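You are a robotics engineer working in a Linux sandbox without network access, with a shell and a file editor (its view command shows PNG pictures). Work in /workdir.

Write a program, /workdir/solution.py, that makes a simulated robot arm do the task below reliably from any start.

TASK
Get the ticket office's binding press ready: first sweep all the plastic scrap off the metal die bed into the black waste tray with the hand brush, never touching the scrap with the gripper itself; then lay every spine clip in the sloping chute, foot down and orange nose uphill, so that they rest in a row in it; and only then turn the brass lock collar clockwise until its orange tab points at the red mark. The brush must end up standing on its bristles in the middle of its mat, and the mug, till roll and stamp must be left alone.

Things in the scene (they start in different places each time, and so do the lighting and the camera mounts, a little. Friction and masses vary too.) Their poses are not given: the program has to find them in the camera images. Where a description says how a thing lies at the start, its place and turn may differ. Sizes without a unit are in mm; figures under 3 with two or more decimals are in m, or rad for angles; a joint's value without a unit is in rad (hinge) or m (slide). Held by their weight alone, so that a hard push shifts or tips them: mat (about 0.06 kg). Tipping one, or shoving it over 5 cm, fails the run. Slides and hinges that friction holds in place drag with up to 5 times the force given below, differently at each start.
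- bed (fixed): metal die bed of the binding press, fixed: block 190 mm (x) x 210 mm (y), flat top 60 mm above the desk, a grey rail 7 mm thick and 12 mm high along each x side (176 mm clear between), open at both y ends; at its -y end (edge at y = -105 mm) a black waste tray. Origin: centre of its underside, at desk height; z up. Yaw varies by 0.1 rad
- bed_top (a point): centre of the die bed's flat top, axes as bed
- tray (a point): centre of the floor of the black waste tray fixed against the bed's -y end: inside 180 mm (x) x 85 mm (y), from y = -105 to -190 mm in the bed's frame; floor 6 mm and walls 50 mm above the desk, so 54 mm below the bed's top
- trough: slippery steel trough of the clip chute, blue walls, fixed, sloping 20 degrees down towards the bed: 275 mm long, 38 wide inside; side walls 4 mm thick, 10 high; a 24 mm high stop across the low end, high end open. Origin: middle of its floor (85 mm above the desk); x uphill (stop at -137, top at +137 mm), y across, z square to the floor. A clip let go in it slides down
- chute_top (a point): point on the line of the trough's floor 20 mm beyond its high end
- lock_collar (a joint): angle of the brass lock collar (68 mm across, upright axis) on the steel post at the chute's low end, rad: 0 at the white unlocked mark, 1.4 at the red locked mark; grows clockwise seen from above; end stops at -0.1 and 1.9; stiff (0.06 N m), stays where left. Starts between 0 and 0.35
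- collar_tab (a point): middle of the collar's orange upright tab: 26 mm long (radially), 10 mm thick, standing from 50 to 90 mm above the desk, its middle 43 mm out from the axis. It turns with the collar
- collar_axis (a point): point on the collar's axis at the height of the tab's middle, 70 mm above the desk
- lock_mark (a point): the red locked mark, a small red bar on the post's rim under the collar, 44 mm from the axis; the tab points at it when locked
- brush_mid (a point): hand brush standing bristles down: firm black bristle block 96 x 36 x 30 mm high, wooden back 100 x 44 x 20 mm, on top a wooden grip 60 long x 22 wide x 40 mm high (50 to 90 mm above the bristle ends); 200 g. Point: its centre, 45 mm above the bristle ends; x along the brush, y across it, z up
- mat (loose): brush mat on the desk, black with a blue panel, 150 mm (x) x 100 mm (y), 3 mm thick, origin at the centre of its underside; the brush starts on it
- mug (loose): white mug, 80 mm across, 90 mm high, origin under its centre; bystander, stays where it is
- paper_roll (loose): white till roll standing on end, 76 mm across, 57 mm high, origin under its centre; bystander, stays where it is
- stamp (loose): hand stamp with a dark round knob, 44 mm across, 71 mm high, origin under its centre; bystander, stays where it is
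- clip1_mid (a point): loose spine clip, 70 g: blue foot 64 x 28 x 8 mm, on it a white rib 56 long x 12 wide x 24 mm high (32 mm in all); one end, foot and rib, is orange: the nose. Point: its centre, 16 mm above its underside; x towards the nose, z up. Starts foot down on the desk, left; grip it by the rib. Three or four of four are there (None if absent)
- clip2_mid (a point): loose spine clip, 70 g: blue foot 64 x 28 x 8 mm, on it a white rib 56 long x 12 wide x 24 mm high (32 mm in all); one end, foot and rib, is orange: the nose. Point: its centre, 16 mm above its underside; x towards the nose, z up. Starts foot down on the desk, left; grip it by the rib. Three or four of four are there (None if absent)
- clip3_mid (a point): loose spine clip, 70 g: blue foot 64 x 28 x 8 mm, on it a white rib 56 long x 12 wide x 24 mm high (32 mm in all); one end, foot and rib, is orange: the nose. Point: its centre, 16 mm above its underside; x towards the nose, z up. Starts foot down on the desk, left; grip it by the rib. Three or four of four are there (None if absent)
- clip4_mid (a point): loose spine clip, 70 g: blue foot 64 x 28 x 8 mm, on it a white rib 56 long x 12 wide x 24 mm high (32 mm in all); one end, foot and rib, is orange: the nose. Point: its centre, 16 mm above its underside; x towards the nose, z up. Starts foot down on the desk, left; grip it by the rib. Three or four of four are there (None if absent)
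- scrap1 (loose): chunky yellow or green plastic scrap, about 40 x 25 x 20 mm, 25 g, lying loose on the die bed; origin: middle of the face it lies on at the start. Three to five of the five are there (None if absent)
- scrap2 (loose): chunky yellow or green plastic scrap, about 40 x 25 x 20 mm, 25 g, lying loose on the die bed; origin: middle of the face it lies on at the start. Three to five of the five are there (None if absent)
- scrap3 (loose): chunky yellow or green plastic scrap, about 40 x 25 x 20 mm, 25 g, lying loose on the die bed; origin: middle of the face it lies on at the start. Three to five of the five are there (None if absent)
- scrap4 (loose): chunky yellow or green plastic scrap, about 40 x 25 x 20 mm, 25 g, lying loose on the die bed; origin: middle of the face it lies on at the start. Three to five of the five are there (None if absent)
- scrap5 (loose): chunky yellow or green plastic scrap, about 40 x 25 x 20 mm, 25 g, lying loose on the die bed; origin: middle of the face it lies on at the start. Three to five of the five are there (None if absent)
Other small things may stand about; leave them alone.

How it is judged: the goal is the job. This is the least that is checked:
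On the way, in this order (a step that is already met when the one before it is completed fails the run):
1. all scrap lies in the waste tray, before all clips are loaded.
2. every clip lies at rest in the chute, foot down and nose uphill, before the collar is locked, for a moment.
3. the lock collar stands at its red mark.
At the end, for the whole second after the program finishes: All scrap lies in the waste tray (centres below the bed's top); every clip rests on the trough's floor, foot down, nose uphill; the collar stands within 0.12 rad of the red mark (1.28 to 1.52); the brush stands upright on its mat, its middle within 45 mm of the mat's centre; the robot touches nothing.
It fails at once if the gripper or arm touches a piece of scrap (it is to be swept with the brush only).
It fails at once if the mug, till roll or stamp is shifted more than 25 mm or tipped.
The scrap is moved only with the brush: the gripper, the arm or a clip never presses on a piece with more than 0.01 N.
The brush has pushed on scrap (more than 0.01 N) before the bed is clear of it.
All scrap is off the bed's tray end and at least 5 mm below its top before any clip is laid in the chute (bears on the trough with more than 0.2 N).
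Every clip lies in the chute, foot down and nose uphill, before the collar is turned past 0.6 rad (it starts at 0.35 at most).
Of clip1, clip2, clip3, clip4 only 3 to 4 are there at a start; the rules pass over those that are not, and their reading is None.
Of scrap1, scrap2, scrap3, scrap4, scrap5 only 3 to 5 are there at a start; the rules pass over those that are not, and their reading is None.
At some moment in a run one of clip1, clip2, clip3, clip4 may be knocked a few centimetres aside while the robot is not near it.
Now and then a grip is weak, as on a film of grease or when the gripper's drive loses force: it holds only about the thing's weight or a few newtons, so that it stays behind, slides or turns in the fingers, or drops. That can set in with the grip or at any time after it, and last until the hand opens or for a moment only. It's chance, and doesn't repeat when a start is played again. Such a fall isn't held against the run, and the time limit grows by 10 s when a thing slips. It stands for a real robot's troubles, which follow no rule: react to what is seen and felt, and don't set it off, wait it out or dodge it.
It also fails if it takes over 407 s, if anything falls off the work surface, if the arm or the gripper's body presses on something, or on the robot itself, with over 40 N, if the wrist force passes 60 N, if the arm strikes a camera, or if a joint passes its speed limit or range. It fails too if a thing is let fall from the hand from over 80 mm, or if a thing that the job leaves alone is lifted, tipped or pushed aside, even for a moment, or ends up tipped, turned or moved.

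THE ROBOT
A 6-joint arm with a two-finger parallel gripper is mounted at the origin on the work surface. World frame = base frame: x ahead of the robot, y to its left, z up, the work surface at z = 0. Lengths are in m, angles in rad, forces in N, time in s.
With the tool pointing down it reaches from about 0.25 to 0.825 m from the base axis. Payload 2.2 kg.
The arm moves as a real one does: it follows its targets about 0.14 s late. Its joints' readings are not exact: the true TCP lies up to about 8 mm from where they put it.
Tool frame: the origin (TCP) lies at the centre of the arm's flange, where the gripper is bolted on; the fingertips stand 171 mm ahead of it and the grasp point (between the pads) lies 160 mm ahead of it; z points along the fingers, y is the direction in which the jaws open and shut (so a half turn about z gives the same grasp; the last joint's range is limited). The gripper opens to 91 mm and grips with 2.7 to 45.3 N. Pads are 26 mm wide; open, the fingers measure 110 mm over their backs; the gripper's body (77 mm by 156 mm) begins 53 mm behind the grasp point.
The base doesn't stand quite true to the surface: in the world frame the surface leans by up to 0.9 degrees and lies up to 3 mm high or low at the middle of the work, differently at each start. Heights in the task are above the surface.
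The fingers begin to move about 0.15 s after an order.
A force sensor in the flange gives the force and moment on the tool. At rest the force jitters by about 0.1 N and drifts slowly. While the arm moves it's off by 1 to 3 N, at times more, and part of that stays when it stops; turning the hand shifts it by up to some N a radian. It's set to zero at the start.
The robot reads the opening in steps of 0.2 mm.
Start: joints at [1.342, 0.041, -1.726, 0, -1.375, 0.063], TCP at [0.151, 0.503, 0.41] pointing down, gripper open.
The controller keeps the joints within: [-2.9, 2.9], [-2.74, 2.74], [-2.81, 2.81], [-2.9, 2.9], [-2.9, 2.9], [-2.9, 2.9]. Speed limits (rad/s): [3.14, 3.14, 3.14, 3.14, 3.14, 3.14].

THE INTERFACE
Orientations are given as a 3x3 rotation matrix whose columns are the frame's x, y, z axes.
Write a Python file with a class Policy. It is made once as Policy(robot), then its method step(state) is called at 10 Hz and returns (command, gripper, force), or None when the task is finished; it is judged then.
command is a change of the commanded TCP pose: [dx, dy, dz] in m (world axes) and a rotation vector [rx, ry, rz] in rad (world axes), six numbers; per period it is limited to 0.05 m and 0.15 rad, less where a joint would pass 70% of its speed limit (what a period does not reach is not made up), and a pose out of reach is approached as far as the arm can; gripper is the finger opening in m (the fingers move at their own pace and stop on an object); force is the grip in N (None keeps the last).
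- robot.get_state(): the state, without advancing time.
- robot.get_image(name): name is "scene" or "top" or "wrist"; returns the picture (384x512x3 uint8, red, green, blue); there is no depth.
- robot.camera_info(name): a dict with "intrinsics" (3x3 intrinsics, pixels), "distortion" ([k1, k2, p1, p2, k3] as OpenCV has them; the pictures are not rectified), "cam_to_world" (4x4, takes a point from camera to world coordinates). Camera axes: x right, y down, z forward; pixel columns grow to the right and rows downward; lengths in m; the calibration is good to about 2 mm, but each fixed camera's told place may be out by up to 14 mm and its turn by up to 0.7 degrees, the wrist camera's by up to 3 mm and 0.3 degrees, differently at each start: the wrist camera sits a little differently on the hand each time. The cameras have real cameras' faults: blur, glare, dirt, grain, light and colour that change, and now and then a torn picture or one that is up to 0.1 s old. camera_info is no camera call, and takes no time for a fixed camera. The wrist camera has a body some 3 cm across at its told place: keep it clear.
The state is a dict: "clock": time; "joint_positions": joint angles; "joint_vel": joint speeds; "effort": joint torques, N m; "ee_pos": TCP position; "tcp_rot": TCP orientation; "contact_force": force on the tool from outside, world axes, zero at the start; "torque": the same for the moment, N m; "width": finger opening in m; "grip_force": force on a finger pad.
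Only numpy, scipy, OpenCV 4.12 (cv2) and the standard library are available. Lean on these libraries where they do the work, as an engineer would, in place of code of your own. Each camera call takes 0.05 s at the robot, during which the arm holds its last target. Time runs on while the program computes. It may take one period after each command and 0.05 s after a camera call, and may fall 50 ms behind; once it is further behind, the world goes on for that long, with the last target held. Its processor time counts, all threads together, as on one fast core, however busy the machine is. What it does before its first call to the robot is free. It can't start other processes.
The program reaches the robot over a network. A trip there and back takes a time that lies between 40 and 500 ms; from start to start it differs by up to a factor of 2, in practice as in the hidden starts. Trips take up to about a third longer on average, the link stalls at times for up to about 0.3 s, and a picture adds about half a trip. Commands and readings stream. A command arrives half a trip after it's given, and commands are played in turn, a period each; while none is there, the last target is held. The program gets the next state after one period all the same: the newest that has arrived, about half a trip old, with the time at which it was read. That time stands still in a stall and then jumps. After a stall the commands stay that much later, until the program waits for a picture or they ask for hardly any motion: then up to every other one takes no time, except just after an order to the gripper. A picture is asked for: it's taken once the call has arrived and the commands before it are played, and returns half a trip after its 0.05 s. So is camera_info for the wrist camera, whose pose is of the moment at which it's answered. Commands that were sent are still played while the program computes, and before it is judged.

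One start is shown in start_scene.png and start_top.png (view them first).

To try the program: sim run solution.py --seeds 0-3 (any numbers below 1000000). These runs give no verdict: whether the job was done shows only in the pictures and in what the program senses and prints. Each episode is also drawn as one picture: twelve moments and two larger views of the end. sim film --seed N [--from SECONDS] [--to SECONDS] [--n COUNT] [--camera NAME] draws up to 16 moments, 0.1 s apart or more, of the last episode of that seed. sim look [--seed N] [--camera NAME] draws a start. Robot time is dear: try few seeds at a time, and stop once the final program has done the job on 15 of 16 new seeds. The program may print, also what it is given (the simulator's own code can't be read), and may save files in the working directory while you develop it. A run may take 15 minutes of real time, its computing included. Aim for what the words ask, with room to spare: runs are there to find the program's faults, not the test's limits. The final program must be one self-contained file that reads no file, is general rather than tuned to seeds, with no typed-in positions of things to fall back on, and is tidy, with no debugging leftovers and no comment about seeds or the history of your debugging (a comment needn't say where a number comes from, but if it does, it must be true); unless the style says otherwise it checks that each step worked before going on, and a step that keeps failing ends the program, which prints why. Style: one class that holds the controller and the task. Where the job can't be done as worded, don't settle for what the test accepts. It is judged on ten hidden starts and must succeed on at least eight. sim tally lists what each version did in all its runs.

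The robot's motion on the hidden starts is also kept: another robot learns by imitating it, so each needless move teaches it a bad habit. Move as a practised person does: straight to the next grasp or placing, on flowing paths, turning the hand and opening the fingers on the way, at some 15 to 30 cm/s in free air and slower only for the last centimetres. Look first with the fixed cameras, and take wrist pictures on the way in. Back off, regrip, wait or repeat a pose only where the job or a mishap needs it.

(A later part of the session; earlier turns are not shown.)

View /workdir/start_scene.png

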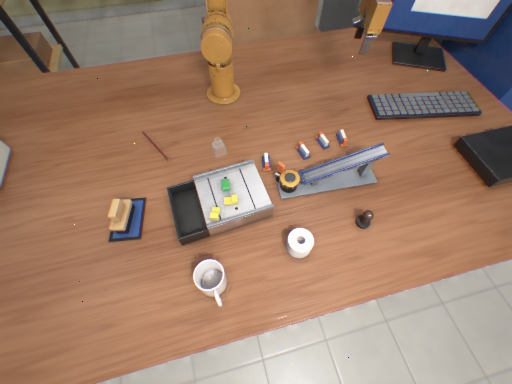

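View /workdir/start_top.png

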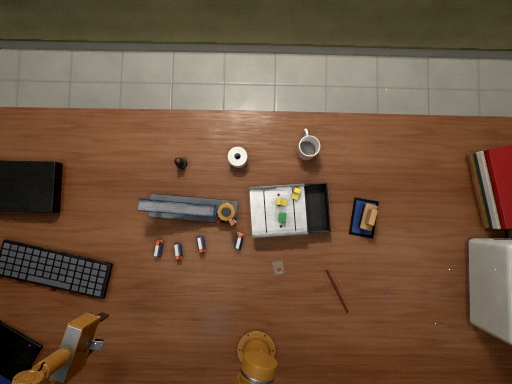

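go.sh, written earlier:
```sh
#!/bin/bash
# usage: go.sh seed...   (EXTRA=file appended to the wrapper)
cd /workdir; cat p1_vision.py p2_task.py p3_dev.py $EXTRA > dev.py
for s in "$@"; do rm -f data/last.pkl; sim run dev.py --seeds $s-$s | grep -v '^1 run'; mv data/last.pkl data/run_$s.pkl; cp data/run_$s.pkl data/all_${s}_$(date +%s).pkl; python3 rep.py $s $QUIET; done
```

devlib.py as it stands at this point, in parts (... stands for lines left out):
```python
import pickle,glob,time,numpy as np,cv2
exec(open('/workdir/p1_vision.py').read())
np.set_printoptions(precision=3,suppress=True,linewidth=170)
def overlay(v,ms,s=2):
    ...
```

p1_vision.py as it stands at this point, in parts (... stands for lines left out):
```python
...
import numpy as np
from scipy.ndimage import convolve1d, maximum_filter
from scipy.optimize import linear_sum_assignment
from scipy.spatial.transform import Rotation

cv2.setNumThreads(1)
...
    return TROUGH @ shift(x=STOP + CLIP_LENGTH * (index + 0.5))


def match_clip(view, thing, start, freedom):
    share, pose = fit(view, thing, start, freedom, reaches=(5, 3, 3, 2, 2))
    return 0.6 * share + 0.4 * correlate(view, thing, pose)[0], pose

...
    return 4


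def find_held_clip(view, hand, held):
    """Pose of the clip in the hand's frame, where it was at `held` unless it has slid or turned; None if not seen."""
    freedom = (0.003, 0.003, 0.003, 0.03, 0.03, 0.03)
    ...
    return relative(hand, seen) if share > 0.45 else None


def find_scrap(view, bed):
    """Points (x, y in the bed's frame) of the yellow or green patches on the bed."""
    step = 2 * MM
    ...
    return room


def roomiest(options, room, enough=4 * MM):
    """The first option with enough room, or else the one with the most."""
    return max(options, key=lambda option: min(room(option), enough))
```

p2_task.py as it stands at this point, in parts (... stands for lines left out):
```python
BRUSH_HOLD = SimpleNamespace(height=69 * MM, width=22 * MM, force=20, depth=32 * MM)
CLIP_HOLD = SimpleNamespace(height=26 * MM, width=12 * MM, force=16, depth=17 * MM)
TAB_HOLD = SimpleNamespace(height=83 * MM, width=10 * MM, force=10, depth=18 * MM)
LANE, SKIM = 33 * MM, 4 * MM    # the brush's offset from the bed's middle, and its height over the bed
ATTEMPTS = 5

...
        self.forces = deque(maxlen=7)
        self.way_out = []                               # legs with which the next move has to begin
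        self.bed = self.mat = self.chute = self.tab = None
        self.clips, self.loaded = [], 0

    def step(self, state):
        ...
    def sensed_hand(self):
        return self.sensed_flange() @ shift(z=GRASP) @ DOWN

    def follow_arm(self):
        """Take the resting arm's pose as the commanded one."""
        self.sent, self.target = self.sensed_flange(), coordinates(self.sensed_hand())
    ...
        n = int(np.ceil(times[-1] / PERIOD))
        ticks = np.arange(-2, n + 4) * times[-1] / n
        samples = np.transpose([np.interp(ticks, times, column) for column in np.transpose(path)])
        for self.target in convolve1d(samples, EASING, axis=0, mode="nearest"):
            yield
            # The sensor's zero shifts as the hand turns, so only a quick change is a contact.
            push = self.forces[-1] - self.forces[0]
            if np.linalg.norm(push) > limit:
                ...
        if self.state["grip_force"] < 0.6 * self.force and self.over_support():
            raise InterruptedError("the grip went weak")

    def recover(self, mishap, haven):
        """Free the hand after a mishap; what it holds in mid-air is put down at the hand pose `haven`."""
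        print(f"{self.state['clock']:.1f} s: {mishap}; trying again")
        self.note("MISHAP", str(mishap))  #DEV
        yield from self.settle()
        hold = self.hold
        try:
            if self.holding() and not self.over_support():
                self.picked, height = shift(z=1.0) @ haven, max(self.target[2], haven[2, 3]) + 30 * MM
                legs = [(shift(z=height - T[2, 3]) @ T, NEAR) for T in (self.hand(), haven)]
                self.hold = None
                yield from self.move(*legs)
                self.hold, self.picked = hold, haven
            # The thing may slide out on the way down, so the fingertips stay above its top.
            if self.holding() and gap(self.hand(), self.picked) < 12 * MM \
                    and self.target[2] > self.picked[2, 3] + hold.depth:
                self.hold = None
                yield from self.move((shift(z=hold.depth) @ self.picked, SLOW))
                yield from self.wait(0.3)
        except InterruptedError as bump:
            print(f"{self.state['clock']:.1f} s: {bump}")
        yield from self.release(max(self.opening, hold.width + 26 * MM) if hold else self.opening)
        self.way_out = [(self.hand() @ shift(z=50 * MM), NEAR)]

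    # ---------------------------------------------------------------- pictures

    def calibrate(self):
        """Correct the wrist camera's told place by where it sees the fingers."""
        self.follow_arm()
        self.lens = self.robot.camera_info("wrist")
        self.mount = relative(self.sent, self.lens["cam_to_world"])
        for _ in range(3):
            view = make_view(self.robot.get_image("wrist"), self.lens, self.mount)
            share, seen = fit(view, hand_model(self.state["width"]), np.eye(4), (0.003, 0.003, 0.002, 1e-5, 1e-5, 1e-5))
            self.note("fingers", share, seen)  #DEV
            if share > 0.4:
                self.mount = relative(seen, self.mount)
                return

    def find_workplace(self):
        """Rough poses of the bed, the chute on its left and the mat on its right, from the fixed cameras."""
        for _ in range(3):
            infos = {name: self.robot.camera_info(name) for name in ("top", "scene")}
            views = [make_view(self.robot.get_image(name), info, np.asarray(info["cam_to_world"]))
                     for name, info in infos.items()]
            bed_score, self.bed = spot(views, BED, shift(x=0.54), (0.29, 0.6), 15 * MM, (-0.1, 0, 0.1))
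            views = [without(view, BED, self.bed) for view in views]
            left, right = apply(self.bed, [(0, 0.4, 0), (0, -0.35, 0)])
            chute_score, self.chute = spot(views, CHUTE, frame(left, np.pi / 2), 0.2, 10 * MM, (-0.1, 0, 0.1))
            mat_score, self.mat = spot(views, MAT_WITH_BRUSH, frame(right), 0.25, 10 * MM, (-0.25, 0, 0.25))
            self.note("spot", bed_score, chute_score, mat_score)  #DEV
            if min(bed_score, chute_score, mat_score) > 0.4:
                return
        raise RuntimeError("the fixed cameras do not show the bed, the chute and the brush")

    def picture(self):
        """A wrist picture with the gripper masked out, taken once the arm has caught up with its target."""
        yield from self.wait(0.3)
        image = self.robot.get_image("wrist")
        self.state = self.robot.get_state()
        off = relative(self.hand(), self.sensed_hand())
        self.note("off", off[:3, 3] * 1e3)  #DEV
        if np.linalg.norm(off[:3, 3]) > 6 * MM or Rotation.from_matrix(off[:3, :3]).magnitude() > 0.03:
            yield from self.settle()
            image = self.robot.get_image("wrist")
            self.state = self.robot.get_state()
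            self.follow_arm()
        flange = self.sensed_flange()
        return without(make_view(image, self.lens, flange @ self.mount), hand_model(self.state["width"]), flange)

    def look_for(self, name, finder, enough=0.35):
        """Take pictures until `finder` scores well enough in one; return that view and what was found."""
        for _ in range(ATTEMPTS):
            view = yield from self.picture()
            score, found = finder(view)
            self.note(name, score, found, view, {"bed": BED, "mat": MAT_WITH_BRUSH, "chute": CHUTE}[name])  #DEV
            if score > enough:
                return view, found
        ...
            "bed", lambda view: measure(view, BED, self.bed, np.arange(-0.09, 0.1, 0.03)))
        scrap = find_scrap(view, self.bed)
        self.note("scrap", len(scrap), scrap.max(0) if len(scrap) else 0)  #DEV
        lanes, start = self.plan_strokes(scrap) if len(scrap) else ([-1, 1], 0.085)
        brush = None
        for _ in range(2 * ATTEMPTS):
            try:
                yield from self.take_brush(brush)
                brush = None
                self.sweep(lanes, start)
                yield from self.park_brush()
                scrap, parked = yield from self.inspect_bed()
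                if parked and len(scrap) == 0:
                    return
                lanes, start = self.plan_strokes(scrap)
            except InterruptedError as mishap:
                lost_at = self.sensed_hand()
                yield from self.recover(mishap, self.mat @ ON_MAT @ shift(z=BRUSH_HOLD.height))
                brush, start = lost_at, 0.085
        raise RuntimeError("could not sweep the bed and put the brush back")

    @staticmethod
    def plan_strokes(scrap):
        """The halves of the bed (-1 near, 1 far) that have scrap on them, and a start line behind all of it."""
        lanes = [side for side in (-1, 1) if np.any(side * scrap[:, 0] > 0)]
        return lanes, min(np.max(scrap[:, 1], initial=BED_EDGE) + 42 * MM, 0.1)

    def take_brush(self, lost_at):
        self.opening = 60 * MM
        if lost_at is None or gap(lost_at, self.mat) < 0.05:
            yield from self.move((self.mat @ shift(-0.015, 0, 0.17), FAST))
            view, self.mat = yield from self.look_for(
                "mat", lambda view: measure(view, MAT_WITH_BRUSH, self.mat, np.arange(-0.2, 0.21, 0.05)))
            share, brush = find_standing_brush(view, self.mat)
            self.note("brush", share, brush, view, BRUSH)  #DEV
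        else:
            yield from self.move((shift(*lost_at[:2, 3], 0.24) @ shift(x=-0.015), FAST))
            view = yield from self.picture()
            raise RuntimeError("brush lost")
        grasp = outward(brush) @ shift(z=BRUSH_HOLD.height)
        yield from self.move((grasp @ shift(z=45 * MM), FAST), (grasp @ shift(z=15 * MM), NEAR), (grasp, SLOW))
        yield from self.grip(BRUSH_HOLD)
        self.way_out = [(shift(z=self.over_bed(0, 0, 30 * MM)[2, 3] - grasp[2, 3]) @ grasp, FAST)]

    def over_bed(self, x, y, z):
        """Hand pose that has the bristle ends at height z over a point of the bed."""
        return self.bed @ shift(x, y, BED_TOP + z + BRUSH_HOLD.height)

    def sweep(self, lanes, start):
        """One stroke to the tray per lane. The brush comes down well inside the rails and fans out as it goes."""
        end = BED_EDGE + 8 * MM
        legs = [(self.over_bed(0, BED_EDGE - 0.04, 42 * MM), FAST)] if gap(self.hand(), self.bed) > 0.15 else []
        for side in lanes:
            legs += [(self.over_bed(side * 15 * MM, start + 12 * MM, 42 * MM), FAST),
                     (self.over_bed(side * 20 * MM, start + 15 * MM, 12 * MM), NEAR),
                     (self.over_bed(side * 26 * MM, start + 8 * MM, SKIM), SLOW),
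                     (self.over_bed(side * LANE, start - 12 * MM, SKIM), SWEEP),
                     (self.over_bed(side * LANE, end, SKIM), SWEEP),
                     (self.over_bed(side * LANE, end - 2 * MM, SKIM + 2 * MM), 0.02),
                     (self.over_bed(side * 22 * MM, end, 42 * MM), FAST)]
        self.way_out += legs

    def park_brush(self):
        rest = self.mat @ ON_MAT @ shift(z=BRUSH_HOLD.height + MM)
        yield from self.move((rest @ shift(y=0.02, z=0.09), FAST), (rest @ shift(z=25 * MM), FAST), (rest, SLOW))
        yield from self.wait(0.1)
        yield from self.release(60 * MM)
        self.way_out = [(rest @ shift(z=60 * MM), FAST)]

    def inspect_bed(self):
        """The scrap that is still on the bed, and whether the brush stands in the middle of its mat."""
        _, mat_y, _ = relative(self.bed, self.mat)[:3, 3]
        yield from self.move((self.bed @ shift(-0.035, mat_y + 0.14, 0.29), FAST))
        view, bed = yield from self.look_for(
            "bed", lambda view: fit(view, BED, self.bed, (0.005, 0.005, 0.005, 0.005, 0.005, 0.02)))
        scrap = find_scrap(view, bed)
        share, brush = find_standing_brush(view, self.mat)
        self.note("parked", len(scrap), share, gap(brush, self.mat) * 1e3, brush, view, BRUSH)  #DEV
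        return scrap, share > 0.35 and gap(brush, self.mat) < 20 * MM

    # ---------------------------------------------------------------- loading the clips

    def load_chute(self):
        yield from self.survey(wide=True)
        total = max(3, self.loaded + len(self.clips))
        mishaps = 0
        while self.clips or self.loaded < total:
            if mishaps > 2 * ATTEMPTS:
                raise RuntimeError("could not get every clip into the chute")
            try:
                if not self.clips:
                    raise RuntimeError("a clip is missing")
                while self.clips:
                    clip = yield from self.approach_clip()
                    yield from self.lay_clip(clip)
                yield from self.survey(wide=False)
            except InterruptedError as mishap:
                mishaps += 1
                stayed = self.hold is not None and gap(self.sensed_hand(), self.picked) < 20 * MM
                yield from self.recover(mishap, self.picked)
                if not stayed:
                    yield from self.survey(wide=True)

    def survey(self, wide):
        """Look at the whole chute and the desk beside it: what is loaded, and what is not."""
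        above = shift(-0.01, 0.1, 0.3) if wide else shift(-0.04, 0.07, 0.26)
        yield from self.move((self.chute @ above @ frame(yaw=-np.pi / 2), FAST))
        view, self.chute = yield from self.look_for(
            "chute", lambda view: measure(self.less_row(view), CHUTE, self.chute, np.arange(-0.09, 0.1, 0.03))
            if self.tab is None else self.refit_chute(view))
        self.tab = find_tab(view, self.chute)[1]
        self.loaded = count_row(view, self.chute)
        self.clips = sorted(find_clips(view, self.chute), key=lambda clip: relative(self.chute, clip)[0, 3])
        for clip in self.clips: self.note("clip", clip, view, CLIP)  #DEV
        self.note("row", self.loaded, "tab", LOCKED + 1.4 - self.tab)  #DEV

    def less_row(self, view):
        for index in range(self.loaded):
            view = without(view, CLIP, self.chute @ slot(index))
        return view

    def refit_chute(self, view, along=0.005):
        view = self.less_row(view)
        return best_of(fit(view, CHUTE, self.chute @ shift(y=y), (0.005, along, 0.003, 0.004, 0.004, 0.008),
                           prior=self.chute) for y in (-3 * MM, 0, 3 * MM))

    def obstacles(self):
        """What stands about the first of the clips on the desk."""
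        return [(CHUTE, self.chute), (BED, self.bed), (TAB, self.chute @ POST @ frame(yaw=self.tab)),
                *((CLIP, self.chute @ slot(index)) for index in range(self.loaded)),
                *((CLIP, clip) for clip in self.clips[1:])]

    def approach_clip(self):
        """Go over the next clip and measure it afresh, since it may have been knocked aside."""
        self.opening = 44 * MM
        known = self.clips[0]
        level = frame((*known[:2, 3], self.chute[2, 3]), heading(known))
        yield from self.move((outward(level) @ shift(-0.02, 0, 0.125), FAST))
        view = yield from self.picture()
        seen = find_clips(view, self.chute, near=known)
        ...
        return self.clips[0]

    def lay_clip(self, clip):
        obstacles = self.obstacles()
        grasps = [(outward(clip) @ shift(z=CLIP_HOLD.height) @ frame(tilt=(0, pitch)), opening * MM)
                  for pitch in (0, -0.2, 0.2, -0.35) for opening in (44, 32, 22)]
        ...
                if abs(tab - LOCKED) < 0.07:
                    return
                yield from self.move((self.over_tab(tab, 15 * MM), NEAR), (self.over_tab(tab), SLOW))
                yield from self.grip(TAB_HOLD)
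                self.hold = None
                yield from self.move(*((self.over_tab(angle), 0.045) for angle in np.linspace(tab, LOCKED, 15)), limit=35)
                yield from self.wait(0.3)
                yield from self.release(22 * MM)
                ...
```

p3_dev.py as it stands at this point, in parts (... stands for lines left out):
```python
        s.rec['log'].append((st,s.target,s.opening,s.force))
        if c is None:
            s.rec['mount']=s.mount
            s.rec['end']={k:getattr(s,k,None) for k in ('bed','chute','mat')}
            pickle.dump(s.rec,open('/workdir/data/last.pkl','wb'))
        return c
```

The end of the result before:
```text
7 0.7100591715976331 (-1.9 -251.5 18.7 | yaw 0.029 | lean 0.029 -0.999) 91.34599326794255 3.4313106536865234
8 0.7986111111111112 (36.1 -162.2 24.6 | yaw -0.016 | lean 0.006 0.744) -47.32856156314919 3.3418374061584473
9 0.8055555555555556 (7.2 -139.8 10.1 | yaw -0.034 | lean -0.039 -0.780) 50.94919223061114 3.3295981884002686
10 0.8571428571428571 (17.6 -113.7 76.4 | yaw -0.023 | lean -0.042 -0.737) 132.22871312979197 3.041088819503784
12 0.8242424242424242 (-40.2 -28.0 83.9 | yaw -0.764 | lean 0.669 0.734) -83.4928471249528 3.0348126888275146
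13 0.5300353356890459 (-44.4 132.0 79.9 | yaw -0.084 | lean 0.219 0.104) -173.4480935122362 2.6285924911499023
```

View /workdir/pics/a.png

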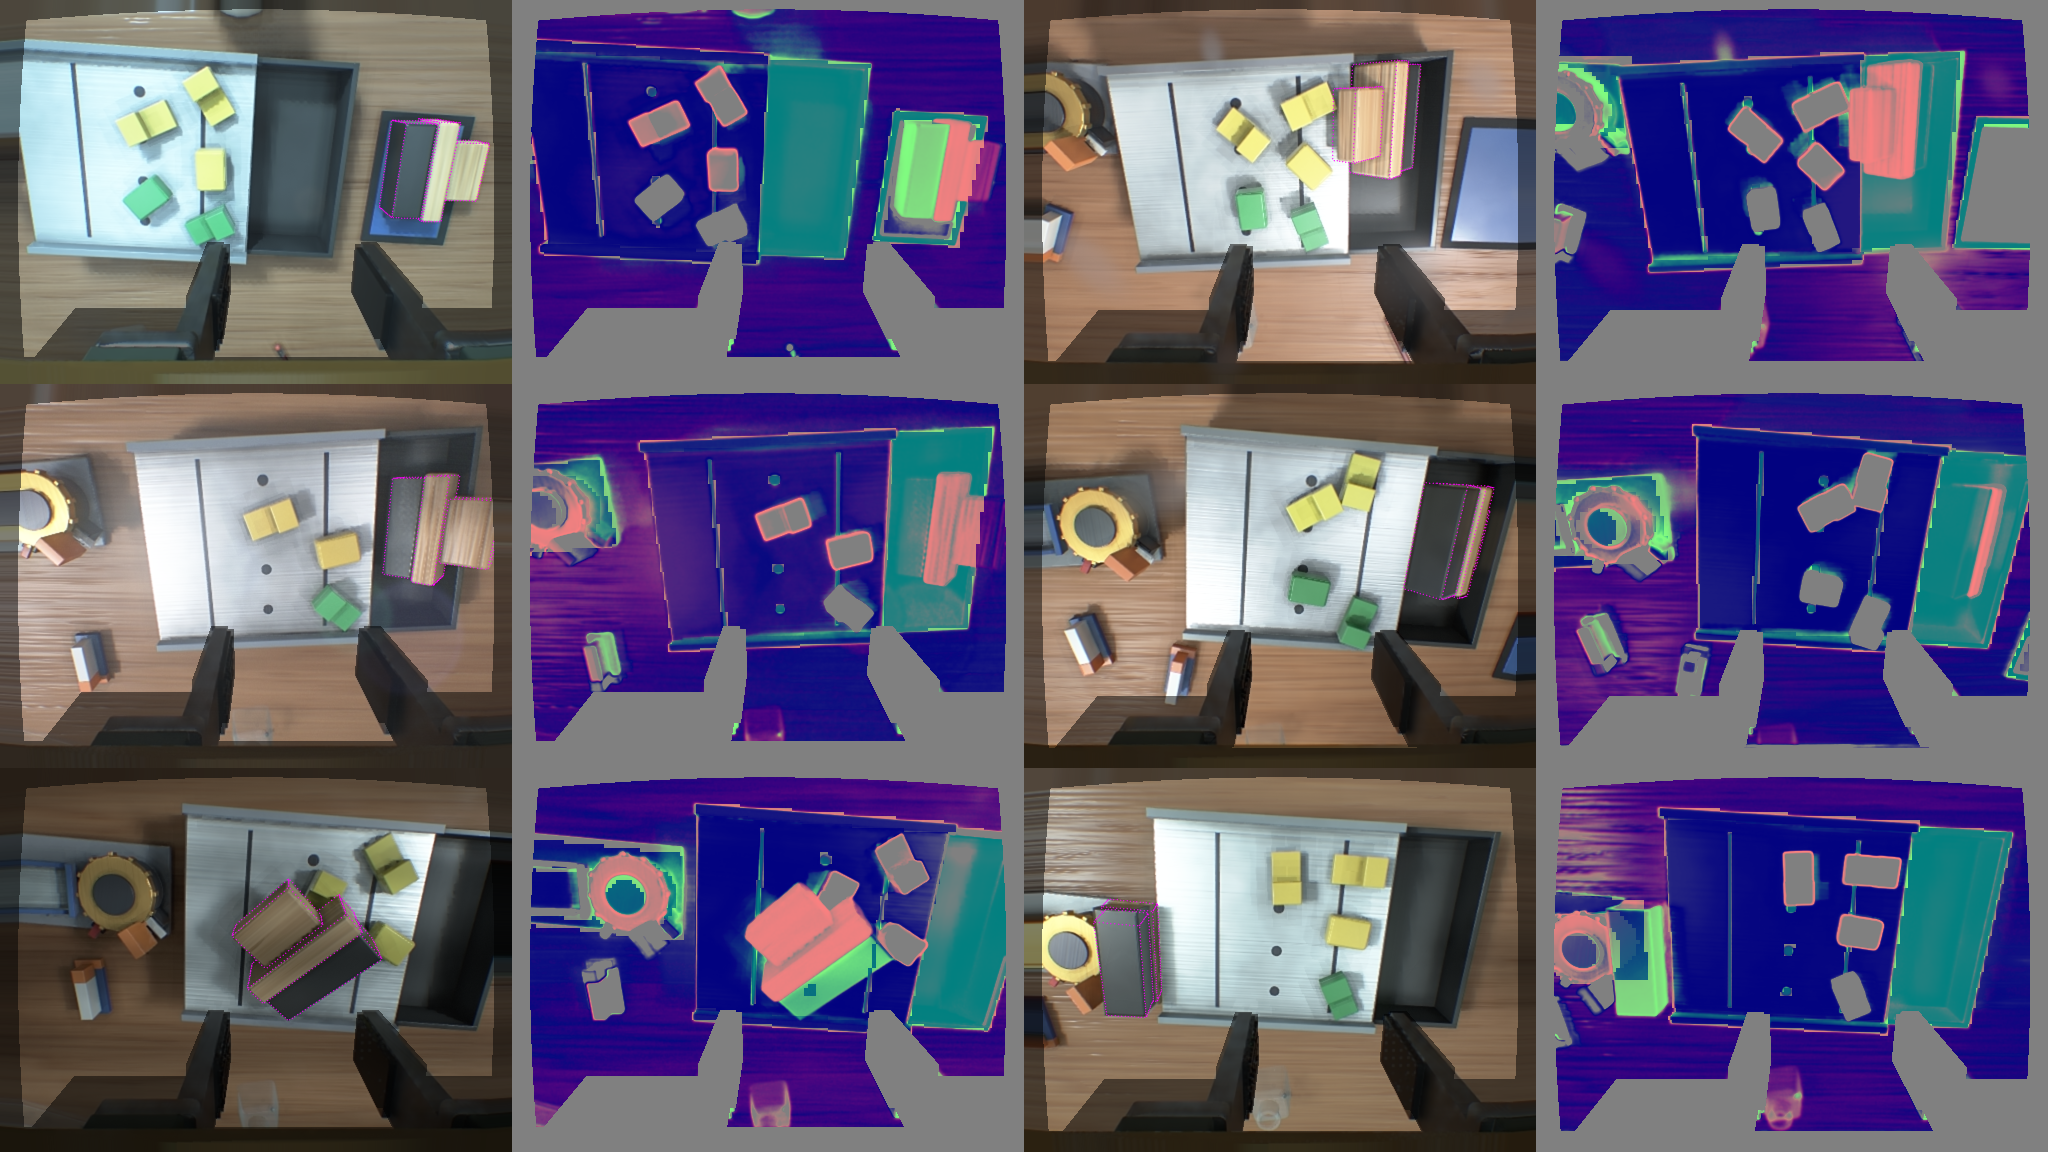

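```bash
cd /workdir; python3 - <<'E'
s=open('p1_vision.py').read()
a=s.index("def find_held_clip");b=s.index("def find_scrap")
s=s[:a]+'''def find_stray_clip(view, chute, loaded):
    """Score and pose of a clip that lies in or on the trough anyhow, apart from the `loaded` good ones."""
    across = [(0, y, 0) @ chute[:3, :3].T for y in np.arange(-20, 21, 4) * MM]
    shifts = [(chute @ TROUGH)[:3, 0] * x + y for x in np.arange(-40, 41, 4) * MM for y in across]
    guesses = []
    for index in range(min(loaded, 3), 4):
        for z in (0, 10 * MM, 32 * MM):
            for roll in (0, 0.45, -0.45, 1.7, -1.7, np.pi):
                for yaw in np.arange(12) * np.pi / 6 if z else (0, np.pi):
                    T = chute @ slot(index) @ frame((0, 0, z), yaw) @ resting(CLIP, roll)
                    scores = correlate(view, LOADED_CLIP, T, shifts, 150)
                    guesses.append((scores.max(), shift(*shifts[scores.argmax()]) @ T))
    return best_of(match_clip(view, LOADED_CLIP, T, (0.01, 0.01, 0.006, 0.2, 0.2, 0.2), (8, 6, 4, 3, 2, 2, 2))
                   for _, T in sorted(guesses, key=lambda guess: -guess[0])[:40])


def find_held_clip(view, hand, held):
    """Pose of the clip in the hand's frame, where it was at `held` unless it has slid or turned; None if not seen."""
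    share, seen = best_of(fit(view, LOADED_CLIP, hand @ shift(x=x) @ held, (0.002, 0.002, 0.001, 0.01, 0.01, 0.01),
                              reaches=(4, 3, 2, 2)) for x in (-2 * MM, 0, 2 * MM))
    if share < 0.6:
        slid_share, slid = best_of(fit(view, LOADED_CLIP, hand @ shift(z=-slide) @ frame(tilt=(0, pitch)) @ held,
                                       (0.003, 0.003, 0.003, 0.04, 0.04, 0.03), reaches=(7, 4, 3, 2, 2))
                                   for pitch in np.arange(-0.6, 0.61, 0.1) for slide in np.arange(0, 0.016, 0.005))
        if slid_share > max(share + 0.25, 0.5):
            return relative(hand, slid)
        if share < 0.3:
            return None
    return held @ shift(y=np.clip(relative(hand @ held, seen)[1, 3], -1.5 * MM, 1.5 * MM))


'''+s[b:]
s=s.replace('''def match_clip(view, thing, start, freedom):
    share, pose = fit(view, thing, start, freedom, reaches=(5, 3, 3, 2, 2))''','''def match_clip(view, thing, start, freedom, reaches=(5, 3, 3, 2, 2)):
    """Fit a clip; the score joins the agreement of its edges and of its colours."""
    share, pose = fit(view, thing, start, freedom, reaches=reaches)''')
s=s.replace('''def roomiest(''','''def handholds(kind, T):
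    """Ways to take a fallen thing at T, best first: (hand pose in its frame, width, its roll when let go).

    Taken by its ends it can be turned most of the way upright. Failing that it is taken across,
    so that it can at least be brought into the open.
    """
    roll = np.arctan2(T[2, 1], T[2, 2])
    side = 1 if roll > 0 else -1
    for camera_side, last_lean in ((-side, 1.05), (side, 0.87)):
        for first_lean in (0.38, 0.52, 0.2, 0):
            turn = max(abs(roll) - first_lean, 0)
            hand = frame((0, 0, kind.end_height), camera_side * np.pi / 2, (-side * turn, 0)) @ shift(z=7 * MM)
            yield hand, kind.end_width, side * max(turn - last_lean, 0)
    quarters = round(abs(roll) / (np.pi / 2))
    if quarters in kind.across:
        height, width = kind.across[quarters]
        upright = np.clip(abs(roll), quarters * np.pi / 2 - 0.3, quarters * np.pi / 2 + 0.3)
        for turn in (quarters * np.pi / 2, upright):
            for rise in (0, 6 * MM):
                hand = frame((0, 0, height), 0, (-side * turn, 0)) @ shift(z=rise)
                yield relative(T, outward(T @ hand)), width, side * max(turn - 0.35, 0)


def roomiest(''')
open('p1_vision.py','w').write(s)

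s=open('p2_task.py').read()
s=s.replace('''LANE, SKIM =''','''# How a fallen thing can be taken: by its ends, or across it, by the quarter turns it has rolled (height, width).
FALLEN_BRUSH = SimpleNamespace(model=BRUSH, end_height=72 * MM, end_width=60 * MM, across={2: (10 * MM, 36 * MM)})
FALLEN_CLIP = SimpleNamespace(model=CLIP, end_height=12 * MM, end_width=64 * MM,
                              across={0: (26 * MM, 12 * MM), 1: (16 * MM, 32 * MM), 2: (2 * MM, 28 * MM)})
LANE, SKIM =''')
a=s.index("    def recover(");b=s.index("    # ---------------------------------------------------------------- pictures")
s=s[:a]+'''    def recover(self, mishap, haven):
        """Free the hand after a mishap. What it still holds in mid-air is put down at the hand pose `haven`."""
        print(f"{self.state['clock']:.1f} s: {mishap}; trying again")
        self.note("MISHAP", str(mishap))  #DEV
        self.way_out = []
        yield from self.settle()
        hold, legs = self.hold, []
        if self.holding():
            if not self.over_support():
                height = max(self.target[2], haven[2, 3] + 0.1)
                legs = [(shift(z=height - T[2, 3]) @ T, NEAR) for T in (self.hand(), haven)]
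                self.picked = haven
            # The thing may slide out on the way down, so the fingertips stay above its top.
            if legs or gap(self.hand(), self.picked) < 12 * MM and self.target[2] > self.picked[2, 3] + hold.depth:
                self.hold = None
                yield from self.move(*legs, (shift(z=hold.depth) @ self.picked, SLOW), limit=30)
                yield from self.wait(0.3)
        yield from self.release(max(self.opening, hold.width + 24 * MM) if hold else self.opening)
        self.way_out = [(self.hand() @ shift(z=50 * MM), NEAR)]

    def stand_up(self, kind, T, spots, obstacles, keep_off=np.zeros((0, 3))):
        """Carry a fallen thing to one of `spots` and let it go as near upright as the hand can turn it.

        The hand stays clear of the `obstacles`, and must not come near the points `keep_off`.
        """
        def room(hand, width):
            reachable = abs(coordinates(hand)[3] - np.arctan2(hand[1, 3], hand[0, 3])) < 2.5
            return clearance(hand, width + 18 * MM, obstacles, self.chute) if reachable else -1.0

        def room_to_take(option):
            hand, width = T @ option[0], option[1]
            return min(room(hand, width), clearance(hand, width + 18 * MM, [(kind.model, T)], self.chute) + 2 * MM,
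                       cdist(apply(hand, hand_shape(width + 18 * MM)), keep_off).min(initial=1.0) - 8 * MM)

        held, width, roll = option = roomiest(handholds(kind, T), room_to_take, 2 * MM)
        self.note("stand", room_to_take(option) * 1e3, width, roll, T @ held)  #DEV
        if room_to_take(option) < -2 * MM:
            raise RuntimeError("a fallen thing lies where the fingers cannot get at it")
        grasp = T @ held
        drops = [spot @ frame((0, 0, 4 * MM), yaw) @ resting(kind.model, roll) @ held for spot in spots for yaw in (0, np.pi)]
        drop = roomiest(sorted(drops, key=lambda hand: np.linalg.norm(coordinates(hand) - coordinates(grasp))),
                        lambda hand: room(hand, width))
        self.note("drop", room(drop, width) * 1e3, drop)  #DEV

        self.opening = width + 18 * MM
        yield from self.move((grasp @ shift(z=0.09), FAST), turn_rate=0.8)
        yield from self.line_up()
        yield from self.move((grasp @ shift(z=15 * MM), NEAR), (grasp, 0.04))
        yield from self.grip(SimpleNamespace(width=width, force=20, depth=12 * MM))
        height = max(grasp[2, 3], drop[2, 3]) + (0.09 if gap(grasp, drop) > 0.04 else 0.06)
        yield from self.move(*((shift(z=height - hand[2, 3]) @ hand, NEAR) for hand in (grasp, drop)), turn_rate=0.7)
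        yield from self.line_up()
        yield from self.move((shift(z=15 * MM) @ drop, NEAR), (drop, 0.04), limit=25)
        yield from self.wait(0.3)
        yield from self.release(width + 24 * MM)
        yield from self.wait(0.3)
        out = drop @ shift(z=45 * MM)
        yield from self.move((out, NEAR), (shift(z=0.07) @ out, NEAR), (frame(out[:3, 3] + 0.13 * UP), FAST),
                             limit=25, turn_rate=0.7)
        yield from self.line_up()

    def line_up(self):
        """Make up for what the joints' speed limits have cut from a big turn of the wrist."""
        goal = self.hand()
        yield from self.settle()
        if self.astray():
            self.follow_arm()
            yield from self.move((goal, SLOW), turn_rate=0.4)

'''+s[b:]
s=s.replace('''        off = relative(self.hand(), self.sensed_hand())
        self.note("off", off[:3, 3] * 1e3)  #DEV
        if np.linalg.norm(off[:3, 3]) > 6 * MM or Rotation.from_matrix(off[:3, :3]).magnitude() > 0.03:
''','''        if self.astray():
            self.note("ASTRAY")  #DEV
''')
s=s.replace('''    def follow_arm(''','''    def astray(self):
        off = relative(self.hand(), self.sensed_hand())
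        return np.linalg.norm(off[:3, 3]) > 5 * MM or Rotation.from_matrix(off[:3, :3]).magnitude() > 0.03

    def follow_arm(''')
a=s.index("        lanes, start = self.plan_strokes(scrap) if");b=s.index("    def inspect_bed")
s=s[:a]+'''        lanes, start = self.plan_strokes(scrap) if len(scrap) else ([-1, 1], 0.085)
        lost_at = None
        for _ in range(2 * ATTEMPTS):
            try:
                brush = yield from self.find_brush(lost_at)
                if lean(brush) > 0.3:
                    lost_at = None
                    continue
                if lanes or lost_at is not None or gap(brush, self.mat) > 20 * MM:
                    yield from self.take_brush(brush)
                    yield from self.sweep(lanes, start)
                scrap, parked = yield from self.inspect_bed()
                if parked and len(scrap) == 0:
                    return
                (lanes, start), lost_at = self.plan_strokes(scrap), None
            except InterruptedError as mishap:
                lost_at, in_air = self.sensed_hand(), self.hold is not None and not self.over_support()
                yield from self.recover(mishap, self.mat @ ON_MAT @ shift(z=BRUSH_HOLD.height))
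                if gap(self.hand(), self.mat) < 0.04:
                    lost_at = None
                if in_air:
                    start = 0.085
        raise RuntimeError("could not sweep the bed and put the brush back")

    @staticmethod
    def plan_strokes(scrap):
        """The halves of the bed (-1 near, 1 far) that have scrap on them, and a start line behind all of it."""
        lanes = [side for side in (-1, 1) if np.any(side * scrap[:, 0] > 0)]
        return lanes, min(np.max(scrap[:, 1], initial=BED_EDGE) + 42 * MM, 0.085)

    def find_brush(self, lost_at):
        """Go over the brush and return its pose. If it has fallen over, it is stood on its mat first."""
        self.opening = 60 * MM
        if lost_at is None:
            yield from self.move((self.mat @ shift(-0.02, 0, 0.17), FAST))
            view, self.mat = yield from self.look_for(
                "mat", lambda view: measure(view, MAT_WITH_BRUSH, self.mat, np.arange(-0.2, 0.21, 0.05)), 0.3)
            share, brush = find_standing_brush(view, self.mat)
            self.note("brush", share, brush, view, BRUSH)  #DEV
            if share > 0.55:
                return brush
        middle = self.mat if lost_at is None else lost_at
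        scenery = [(CHUTE, self.chute), (BED, self.bed), (MAT, self.mat)]
        for height, reach in ((0.29, (0.1, 0.2)), *ATTEMPTS * [(0.21, 0.06)]):
            place = shift(*middle[:2, 3], self.mat[2, 3])
            yield from self.move((place @ shift(-0.02, 0, height), FAST))
            view = yield from self.picture()
            share, brush = find_fallen_brush(view, scenery, place, reach, (3 * MM, 30 * MM, BED_TOP))
            self.note("fallen", share, brush, view, BRUSH_EDGES)  #DEV
            middle = brush @ shift(z=45 * MM)
            if share > 0.5 and gap(middle, place) < 30 * MM:
                break
        else:
            raise RuntimeError("the brush is not to be seen")
        if lean(brush) > 0.3:
            scrap = find_scrap(view, self.bed)
            tops = apply(self.bed, np.c_[scrap, np.full(len(scrap), BED_TOP + 20 * MM)])
            yield from self.stand_up(FALLEN_BRUSH, brush, [self.mat @ ON_MAT], scenery, tops)
        return brush

    def take_brush(self, brush):
        grasp = outward(brush) @ shift(z=BRUSH_HOLD.height)
        yield from self.move((grasp @ shift(z=45 * MM), FAST), (grasp @ shift(z=15 * MM), NEAR), (grasp, SLOW))
        yield from self.grip(BRUSH_HOLD)
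        self.way_out = [(shift(z=self.over_bed(0, 0, 30 * MM)[2, 3] - grasp[2, 3]) @ grasp, FAST)]

    def over_bed(self, x, y, z):
        """Hand pose that has the bristle ends at height z over a point of the bed."""
        return self.bed @ shift(x, y, BED_TOP + z + BRUSH_HOLD.height)

    def sweep(self, lanes, start):
        """One stroke to the tray along each lane, then on to the mat. `lanes` is emptied once they are swept.

        The brush comes down well inside the rails, and goes back low along the lane it has cleared.
        """
        legs = []
        if lanes:
            if gap(self.hand(), self.bed) > 0.15:
                legs += [(self.over_bed(0, BED_EDGE - 0.04, 40 * MM), FAST)]
            legs += [(self.over_bed(lanes[0] * 15 * MM, start + 12 * MM, 40 * MM), FAST),
                     (self.over_bed(lanes[0] * 20 * MM, start + 15 * MM, 12 * MM), NEAR)]
        for side in lanes:
            legs += [(self.over_bed(side * 26 * MM, start + 8 * MM, SKIM), SLOW if side == lanes[0] else NEAR),
                     (self.over_bed(side * LANE, start - 12 * MM, SKIM), SWEEP),
                     (self.over_bed(side * LANE, BED_EDGE + 4 * MM, SKIM), SWEEP)]
            if side != lanes[-1]:
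                legs += [(self.over_bed(side * LANE, BED_EDGE + 4 * MM, SKIM + 3 * MM), 0.025),
                         (self.over_bed(side * LANE, start, SKIM + 4 * MM), FAST),
                         (self.over_bed(side * 15 * MM, start + 20 * MM, SKIM + 3 * MM), NEAR)]
            else:
                legs += [(self.over_bed(side * LANE, BED_EDGE - 40 * MM, 22 * MM), 0.2)]
        rest = self.mat @ ON_MAT @ shift(z=BRUSH_HOLD.height + MM)
        try:
            yield from self.move(*legs, (rest @ shift(y=0.015, z=0.075), FAST), (rest @ shift(z=22 * MM), NEAR), (rest, SLOW))
        finally:
            if gap(self.hand(), self.mat) < gap(self.over_bed(0, BED_EDGE - 40 * MM, 0), self.mat) - 0.02 \\
                    and self.stroked:
                lanes.clear()
        yield from self.wait(0.1)
        yield from self.release(60 * MM)
        self.way_out = [(rest @ shift(z=60 * MM), FAST)]

'''+s[b:]
# simpler: lanes are forgotten after a mishap on the way back; the inspection finds what is left
s=s.replace('''        try:
            yield from self.move(*legs, (rest @ shift(y=0.015, z=0.075), FAST), (rest @ shift(z=22 * MM), NEAR), (rest, SLOW))
        finally:
            if gap(self.hand(), self.mat) < gap(self.over_bed(0, BED_EDGE - 40 * MM, 0), self.mat) - 0.02 \\
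                    and self.stroked:
                lanes.clear()
''','''        yield from self.move(*legs, (rest @ shift(y=0.015, z=0.075), FAST), (rest @ shift(z=22 * MM), NEAR), (rest, SLOW))
''').replace(" `lanes` is emptied once they are swept.","")
s=s.replace('''                if gap(self.hand(), self.mat) < 0.04:
                    lost_at = None
                if in_air:
                    start = 0.085
''','''                if gap(self.hand(), self.mat) < 0.04:
                    lost_at = None
                if self.legs_left <= 3:     # the strokes were done, and it was on its way to the mat
                    lanes = []
                elif in_air:                # it may have scattered the scrap
                    start = 0.085
''')
s=s.replace('''        for self.target in convolve1d(samples, EASING, axis=0, mode="nearest"):
            yield
''','''        for tick, self.target in zip(ticks, convolve1d(samples, EASING, axis=0, mode="nearest")):
            self.legs_left = np.sum(np.array(times) > tick)
            yield
''')
a=s.index("    def load_chute");b=s.index("    def survey(")
s=s[:a]+'''    def load_chute(self):
        yield from self.survey(wide=True)
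        total = max(3, self.loaded + len(self.clips))
        for _ in range(4 * ATTEMPTS):
            total = min(max(total, self.loaded + len(self.clips)), 4)
            if self.loaded >= total and not self.clips:
                return
            try:
                if self.loaded + len(self.clips) < total:
                    yield from self.retrieve_clip()
                    continue
                while self.clips:
                    clip = yield from self.approach_clip()
                    if lean(clip) > 0.3:
                        yield from self.stand_up(FALLEN_CLIP, clip, self.free_spots(clip), self.obstacles(self.clips[1:]))
                        break
                    yield from self.lay_clip(clip)
                yield from self.survey(wide=bool(self.clips))
            except InterruptedError as mishap:
                in_place = self.hold is CLIP_HOLD and (self.holding() or gap(self.sensed_hand(), self.picked) < 20 * MM)
                yield from self.recover(mishap, self.picked)
                if not in_place:
                    yield from self.survey(wide=True)
        raise RuntimeError("could not get every clip into the chute")

    def free_spots(self, clip):
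        """Places beside the chute that are clear of the other clips on the desk, nearest to `clip` first."""
        spots = [self.chute @ frame((x, y, 0), np.pi / 2) for x in np.arange(-0.12, 0.2, 0.02) for y in (0.12, 0.15)]
        spots = [spot for spot in spots if all(other is clip or gap(spot, other) > 0.065 for other in self.clips)]
        return sorted(spots, key=lambda spot: gap(spot, clip))

    def retrieve_clip(self):
        """A clip is neither in the row nor in sight on the desk: look in the trough, then behind the chute."""
        yield from self.move((self.chute @ shift(0, 0.05, 0.23) @ frame(yaw=-np.pi / 2), FAST))
        view, self.chute = yield from self.look_for("chute", self.refit_chute)
        self.loaded = count_row(view, self.chute)
        score, clip = find_stray_clip(self.less_row(view), self.chute, self.loaded)
        self.note("stray", score, relative(self.chute @ TROUGH, clip), clip, view, LOADED_CLIP)  #DEV
        if score > 0.55:
            yield from self.stand_up(FALLEN_CLIP, clip, self.free_spots(clip), self.obstacles(self.clips))
            yield from self.survey(wide=True)
            return
        for y in (-0.04, 0.22):
            yield from self.move((self.chute @ shift(0, y, 0.3) @ frame(yaw=-np.pi / 2), FAST))
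            view = yield from self.picture()
            new = [clip for clip in find_clips(view, self.chute) if all(gap(clip, old) > 20 * MM for old in self.clips)]
            for clip in new: self.note("new", clip, view, CLIP)  #DEV
            if new:
                self.clips = new + self.clips
                return
        self.misses += 1
        if self.misses > 1:
            raise RuntimeError("a clip is not to be seen")
        yield from self.survey(wide=True)

'''+s[b:]
s=s.replace("self.clips, self.loaded = [], 0","self.clips, self.loaded, self.misses, self.legs_left = [], 0, 0, 0")
s=s.replace('''    def obstacles(self):
        """What stands about the first of the clips on the desk."""''','''    def obstacles(self, clips):
        """The press, the loaded clips, and the given ones on the desk.""" '''.rstrip()).replace("for clip in self.clips[1:])]","for clip in clips)]").replace("obstacles = self.obstacles()","obstacles = self.obstacles(self.clips[1:])")
s=s.replace("np.linspace(tab, LOCKED, 15))","np.linspace(tab, goal, 15))").replace("                yield from self.grip(TAB_HOLD)\n                self.hold = None\n","                yield from self.grip(TAB_HOLD)\n                self.hold, goal = None, LOCKED + 0.03 * np.sign(LOCKED - tab)    # the arm stops a little short\n")
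open('p2_task.py','w').write(s)
s=open('p1_vision.py').read()
s=s.replace("from scipy.spatial.transform","from scipy.spatial.distance import cdist\nfrom scipy.spatial.transform")
open('p1_vision.py','w').write(s)
E
sed -i 's/getattr(s,k,None) for k in (/getattr(s,k,None) for k in (/' p3_dev.py
sed -i 's/"chute": CHUTE}/"chute": CHUTE}/' p2_task.py
for p in "7 -0.24" "8 -0.19" "10 -0.11"; do set -- $p; echo $2 > dropy; EXTRA=dropbrush.txt ./go.sh $1; done
```

```text
seed 7: ran (60.46 s, 3.21 s of it while the program computed)
  peaks (forces smoothed over 0.04 s; joint_speed as a share of its limit): {'wrist_N': 3.02, 'joint_speed': 0.33}
  printed:
    11.3 s: the grip went weak; trying again
    18.4 s: it slipped from the fingers; trying again
    Stopped: test over
seed 7 drawn, picture: /workdir/pics/film_36_7.png
   0.0 #0 fingers 0.655 (0.2 -0.5 -0.1|-0.000|-0.000 -0.000)
   0.0 #2 spot 0.747 0.717 0.847
   6.3 #3 bed 0.739 (579.8 -130.5 6.8|-0.058|-0.002 0.003)
   6.3 #3 scrap 1419 [0.082 0.011]
   8.9 #4 mat 0.705 (544.1 -417.9 5.9|-0.063|-0.001 0.000)
   8.9 #4 brush 0.872 (539.3 -418.9 8.7|-0.036|-0.001 0.000)
   11.1 #4 grip 22.000 19.994
   11.3 #4 MISHAP the grip went weak
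   14.4 #5 mat 0.679 (544.2 -417.7 6.1|-0.062|-0.002 0.000)
   14.4 #5 brush 0.807 (538.8 -417.7 8.9|-0.035|-0.002 0.000)
   16.7 #5 grip 22.000 19.961
   18.4 #5 MISHAP it slipped from the fingers
   21.9 #6 fallen 0.796 (570.3 -378.6 25.0|0.075|0.075 -0.997)
   25.9 #7 fallen 0.833 (572.5 -377.5 32.0|0.070|0.067 -0.997)
   25.9 #7 stand 9.144 0.060 0.188 (577.8 -451.8 35.1|-1.519|0.066 -0.367)
   25.9 #7 drop 30.409 (544.0 -418.4 90.7|-1.636|0.053 0.866)
   32.3 #7 grip 60.200 19.888
   45.5 #8 mat 0.795 (544.1 -418.0 3.9|-0.059|-0.003 0.001)
   45.5 #8 brush 0.917 (542.1 -419.4 6.8|0.047|-0.003 0.000)
   47.9 #8 grip 22.000 19.991
   58.9 #9 bed 0.870 (580.2 -131.5 7.9|-0.057|-0.004 0.005)
   58.9 #9 parked 0 0.801 0.488 (543.9 -417.5 6.9|-0.056|-0.003 0.001)
seed 8: ran (34.45 s, 2.12 s of it while the program computed)
  peaks (forces smoothed over 0.04 s; joint_speed as a share of its limit): {'wrist_N': 3.3, 'joint_speed': 0.24}
  printed:
    12.9 s: it slipped from the fingers; trying again
    Stopped: test over
seed 8 drawn, picture: /workdir/pics/film_37_8.png
   0.0 #0 fingers 0.683 (-0.7 -0.9 -0.0|0.000|-0.000 -0.000)
   0.0 #2 spot 0.692 0.735 0.619
   6.2 #3 bed 0.620 (526.3 -91.4 6.5|0.050|0.001 0.003)
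   6.2 #3 scrap 1280 [0.072 0.011]
   8.7 #4 mat 0.912 (496.8 -373.7 8.6|-0.027|-0.000 0.000)
   8.7 #4 brush 0.759 (490.5 -379.2 11.6|-0.065|-0.000 0.000)
   11.0 #4 grip 22.000 19.993
   12.9 #4 MISHAP it slipped from the fingers
   16.3 #5 fallen 0.838 (560.3 -238.5 10.5|0.133|0.016 0.019)
   19.4 #6 fallen 0.880 (563.1 -236.0 13.4|0.137|-0.028 -0.009)
   22.3 #6 grip 22.000 20.009
   32.9 #7 bed 0.780 (526.9 -92.4 7.4|0.050|0.000 0.009)
   32.9 #7 parked 0 0.620 2.114 (494.7 -373.7 11.6|-0.027|-0.000 0.000)
seed 10: ran (51.47 s, 1.72 s of it while the program computed)
  peaks (forces smoothed over 0.04 s; joint_speed as a share of its limit): {'wrist_N': 3.42, 'joint_speed': 0.24}
  printed:
    12.8 s: it slipped from the fingers; trying again
    Stopped: test over
seed 10 drawn, picture: /workdir/pics/film_38_10.png
   0.0 #0 fingers 0.640 (-2.2 -2.0 1.0|0.000|-0.000 -0.000)
   0.0 #2 spot 0.772 0.670 0.783
   5.8 #3 bed 0.808 (596.4 -112.4 7.4|-0.075|0.000 0.004)
   5.8 #3 scrap 1189 [0.076 0.015]
   8.3 #4 mat 0.763 (488.7 -422.1 5.1|-0.178|-0.001 0.000)
   8.3 #4 brush 0.945 (491.1 -417.3 8.3|0.035|-0.001 0.000)
   10.6 #4 grip 22.000 19.999
   12.8 #4 MISHAP it slipped from the fingers
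   15.9 #5 fallen 0.918 (607.6 -156.0 104.3|0.471|-0.454 0.891)
   15.9 #5 stand 10.447 0.060 -0.138 (574.0 -89.3 111.0|2.061|-0.128 0.351)
   15.9 #5 drop 64.323 (488.3 -423.6 89.4|1.394|-0.154 -0.854)
   23.3 #5 grip 60.200 19.997
   36.3 #6 mat 0.662 (488.6 -421.7 4.9|-0.178|-0.001 0.001)
   36.3 #6 brush 0.979 (490.9 -427.4 8.2|-0.146|-0.001 0.001)
   38.6 #6 grip 22.000 19.991
   50.0 #7 bed 0.924 (597.5 -113.5 9.1|-0.075|0.000 0.004)
   50.0 #7 parked 0 0.841 1.608 (487.9 -420.2 7.9|-0.176|-0.001 0.000)
```

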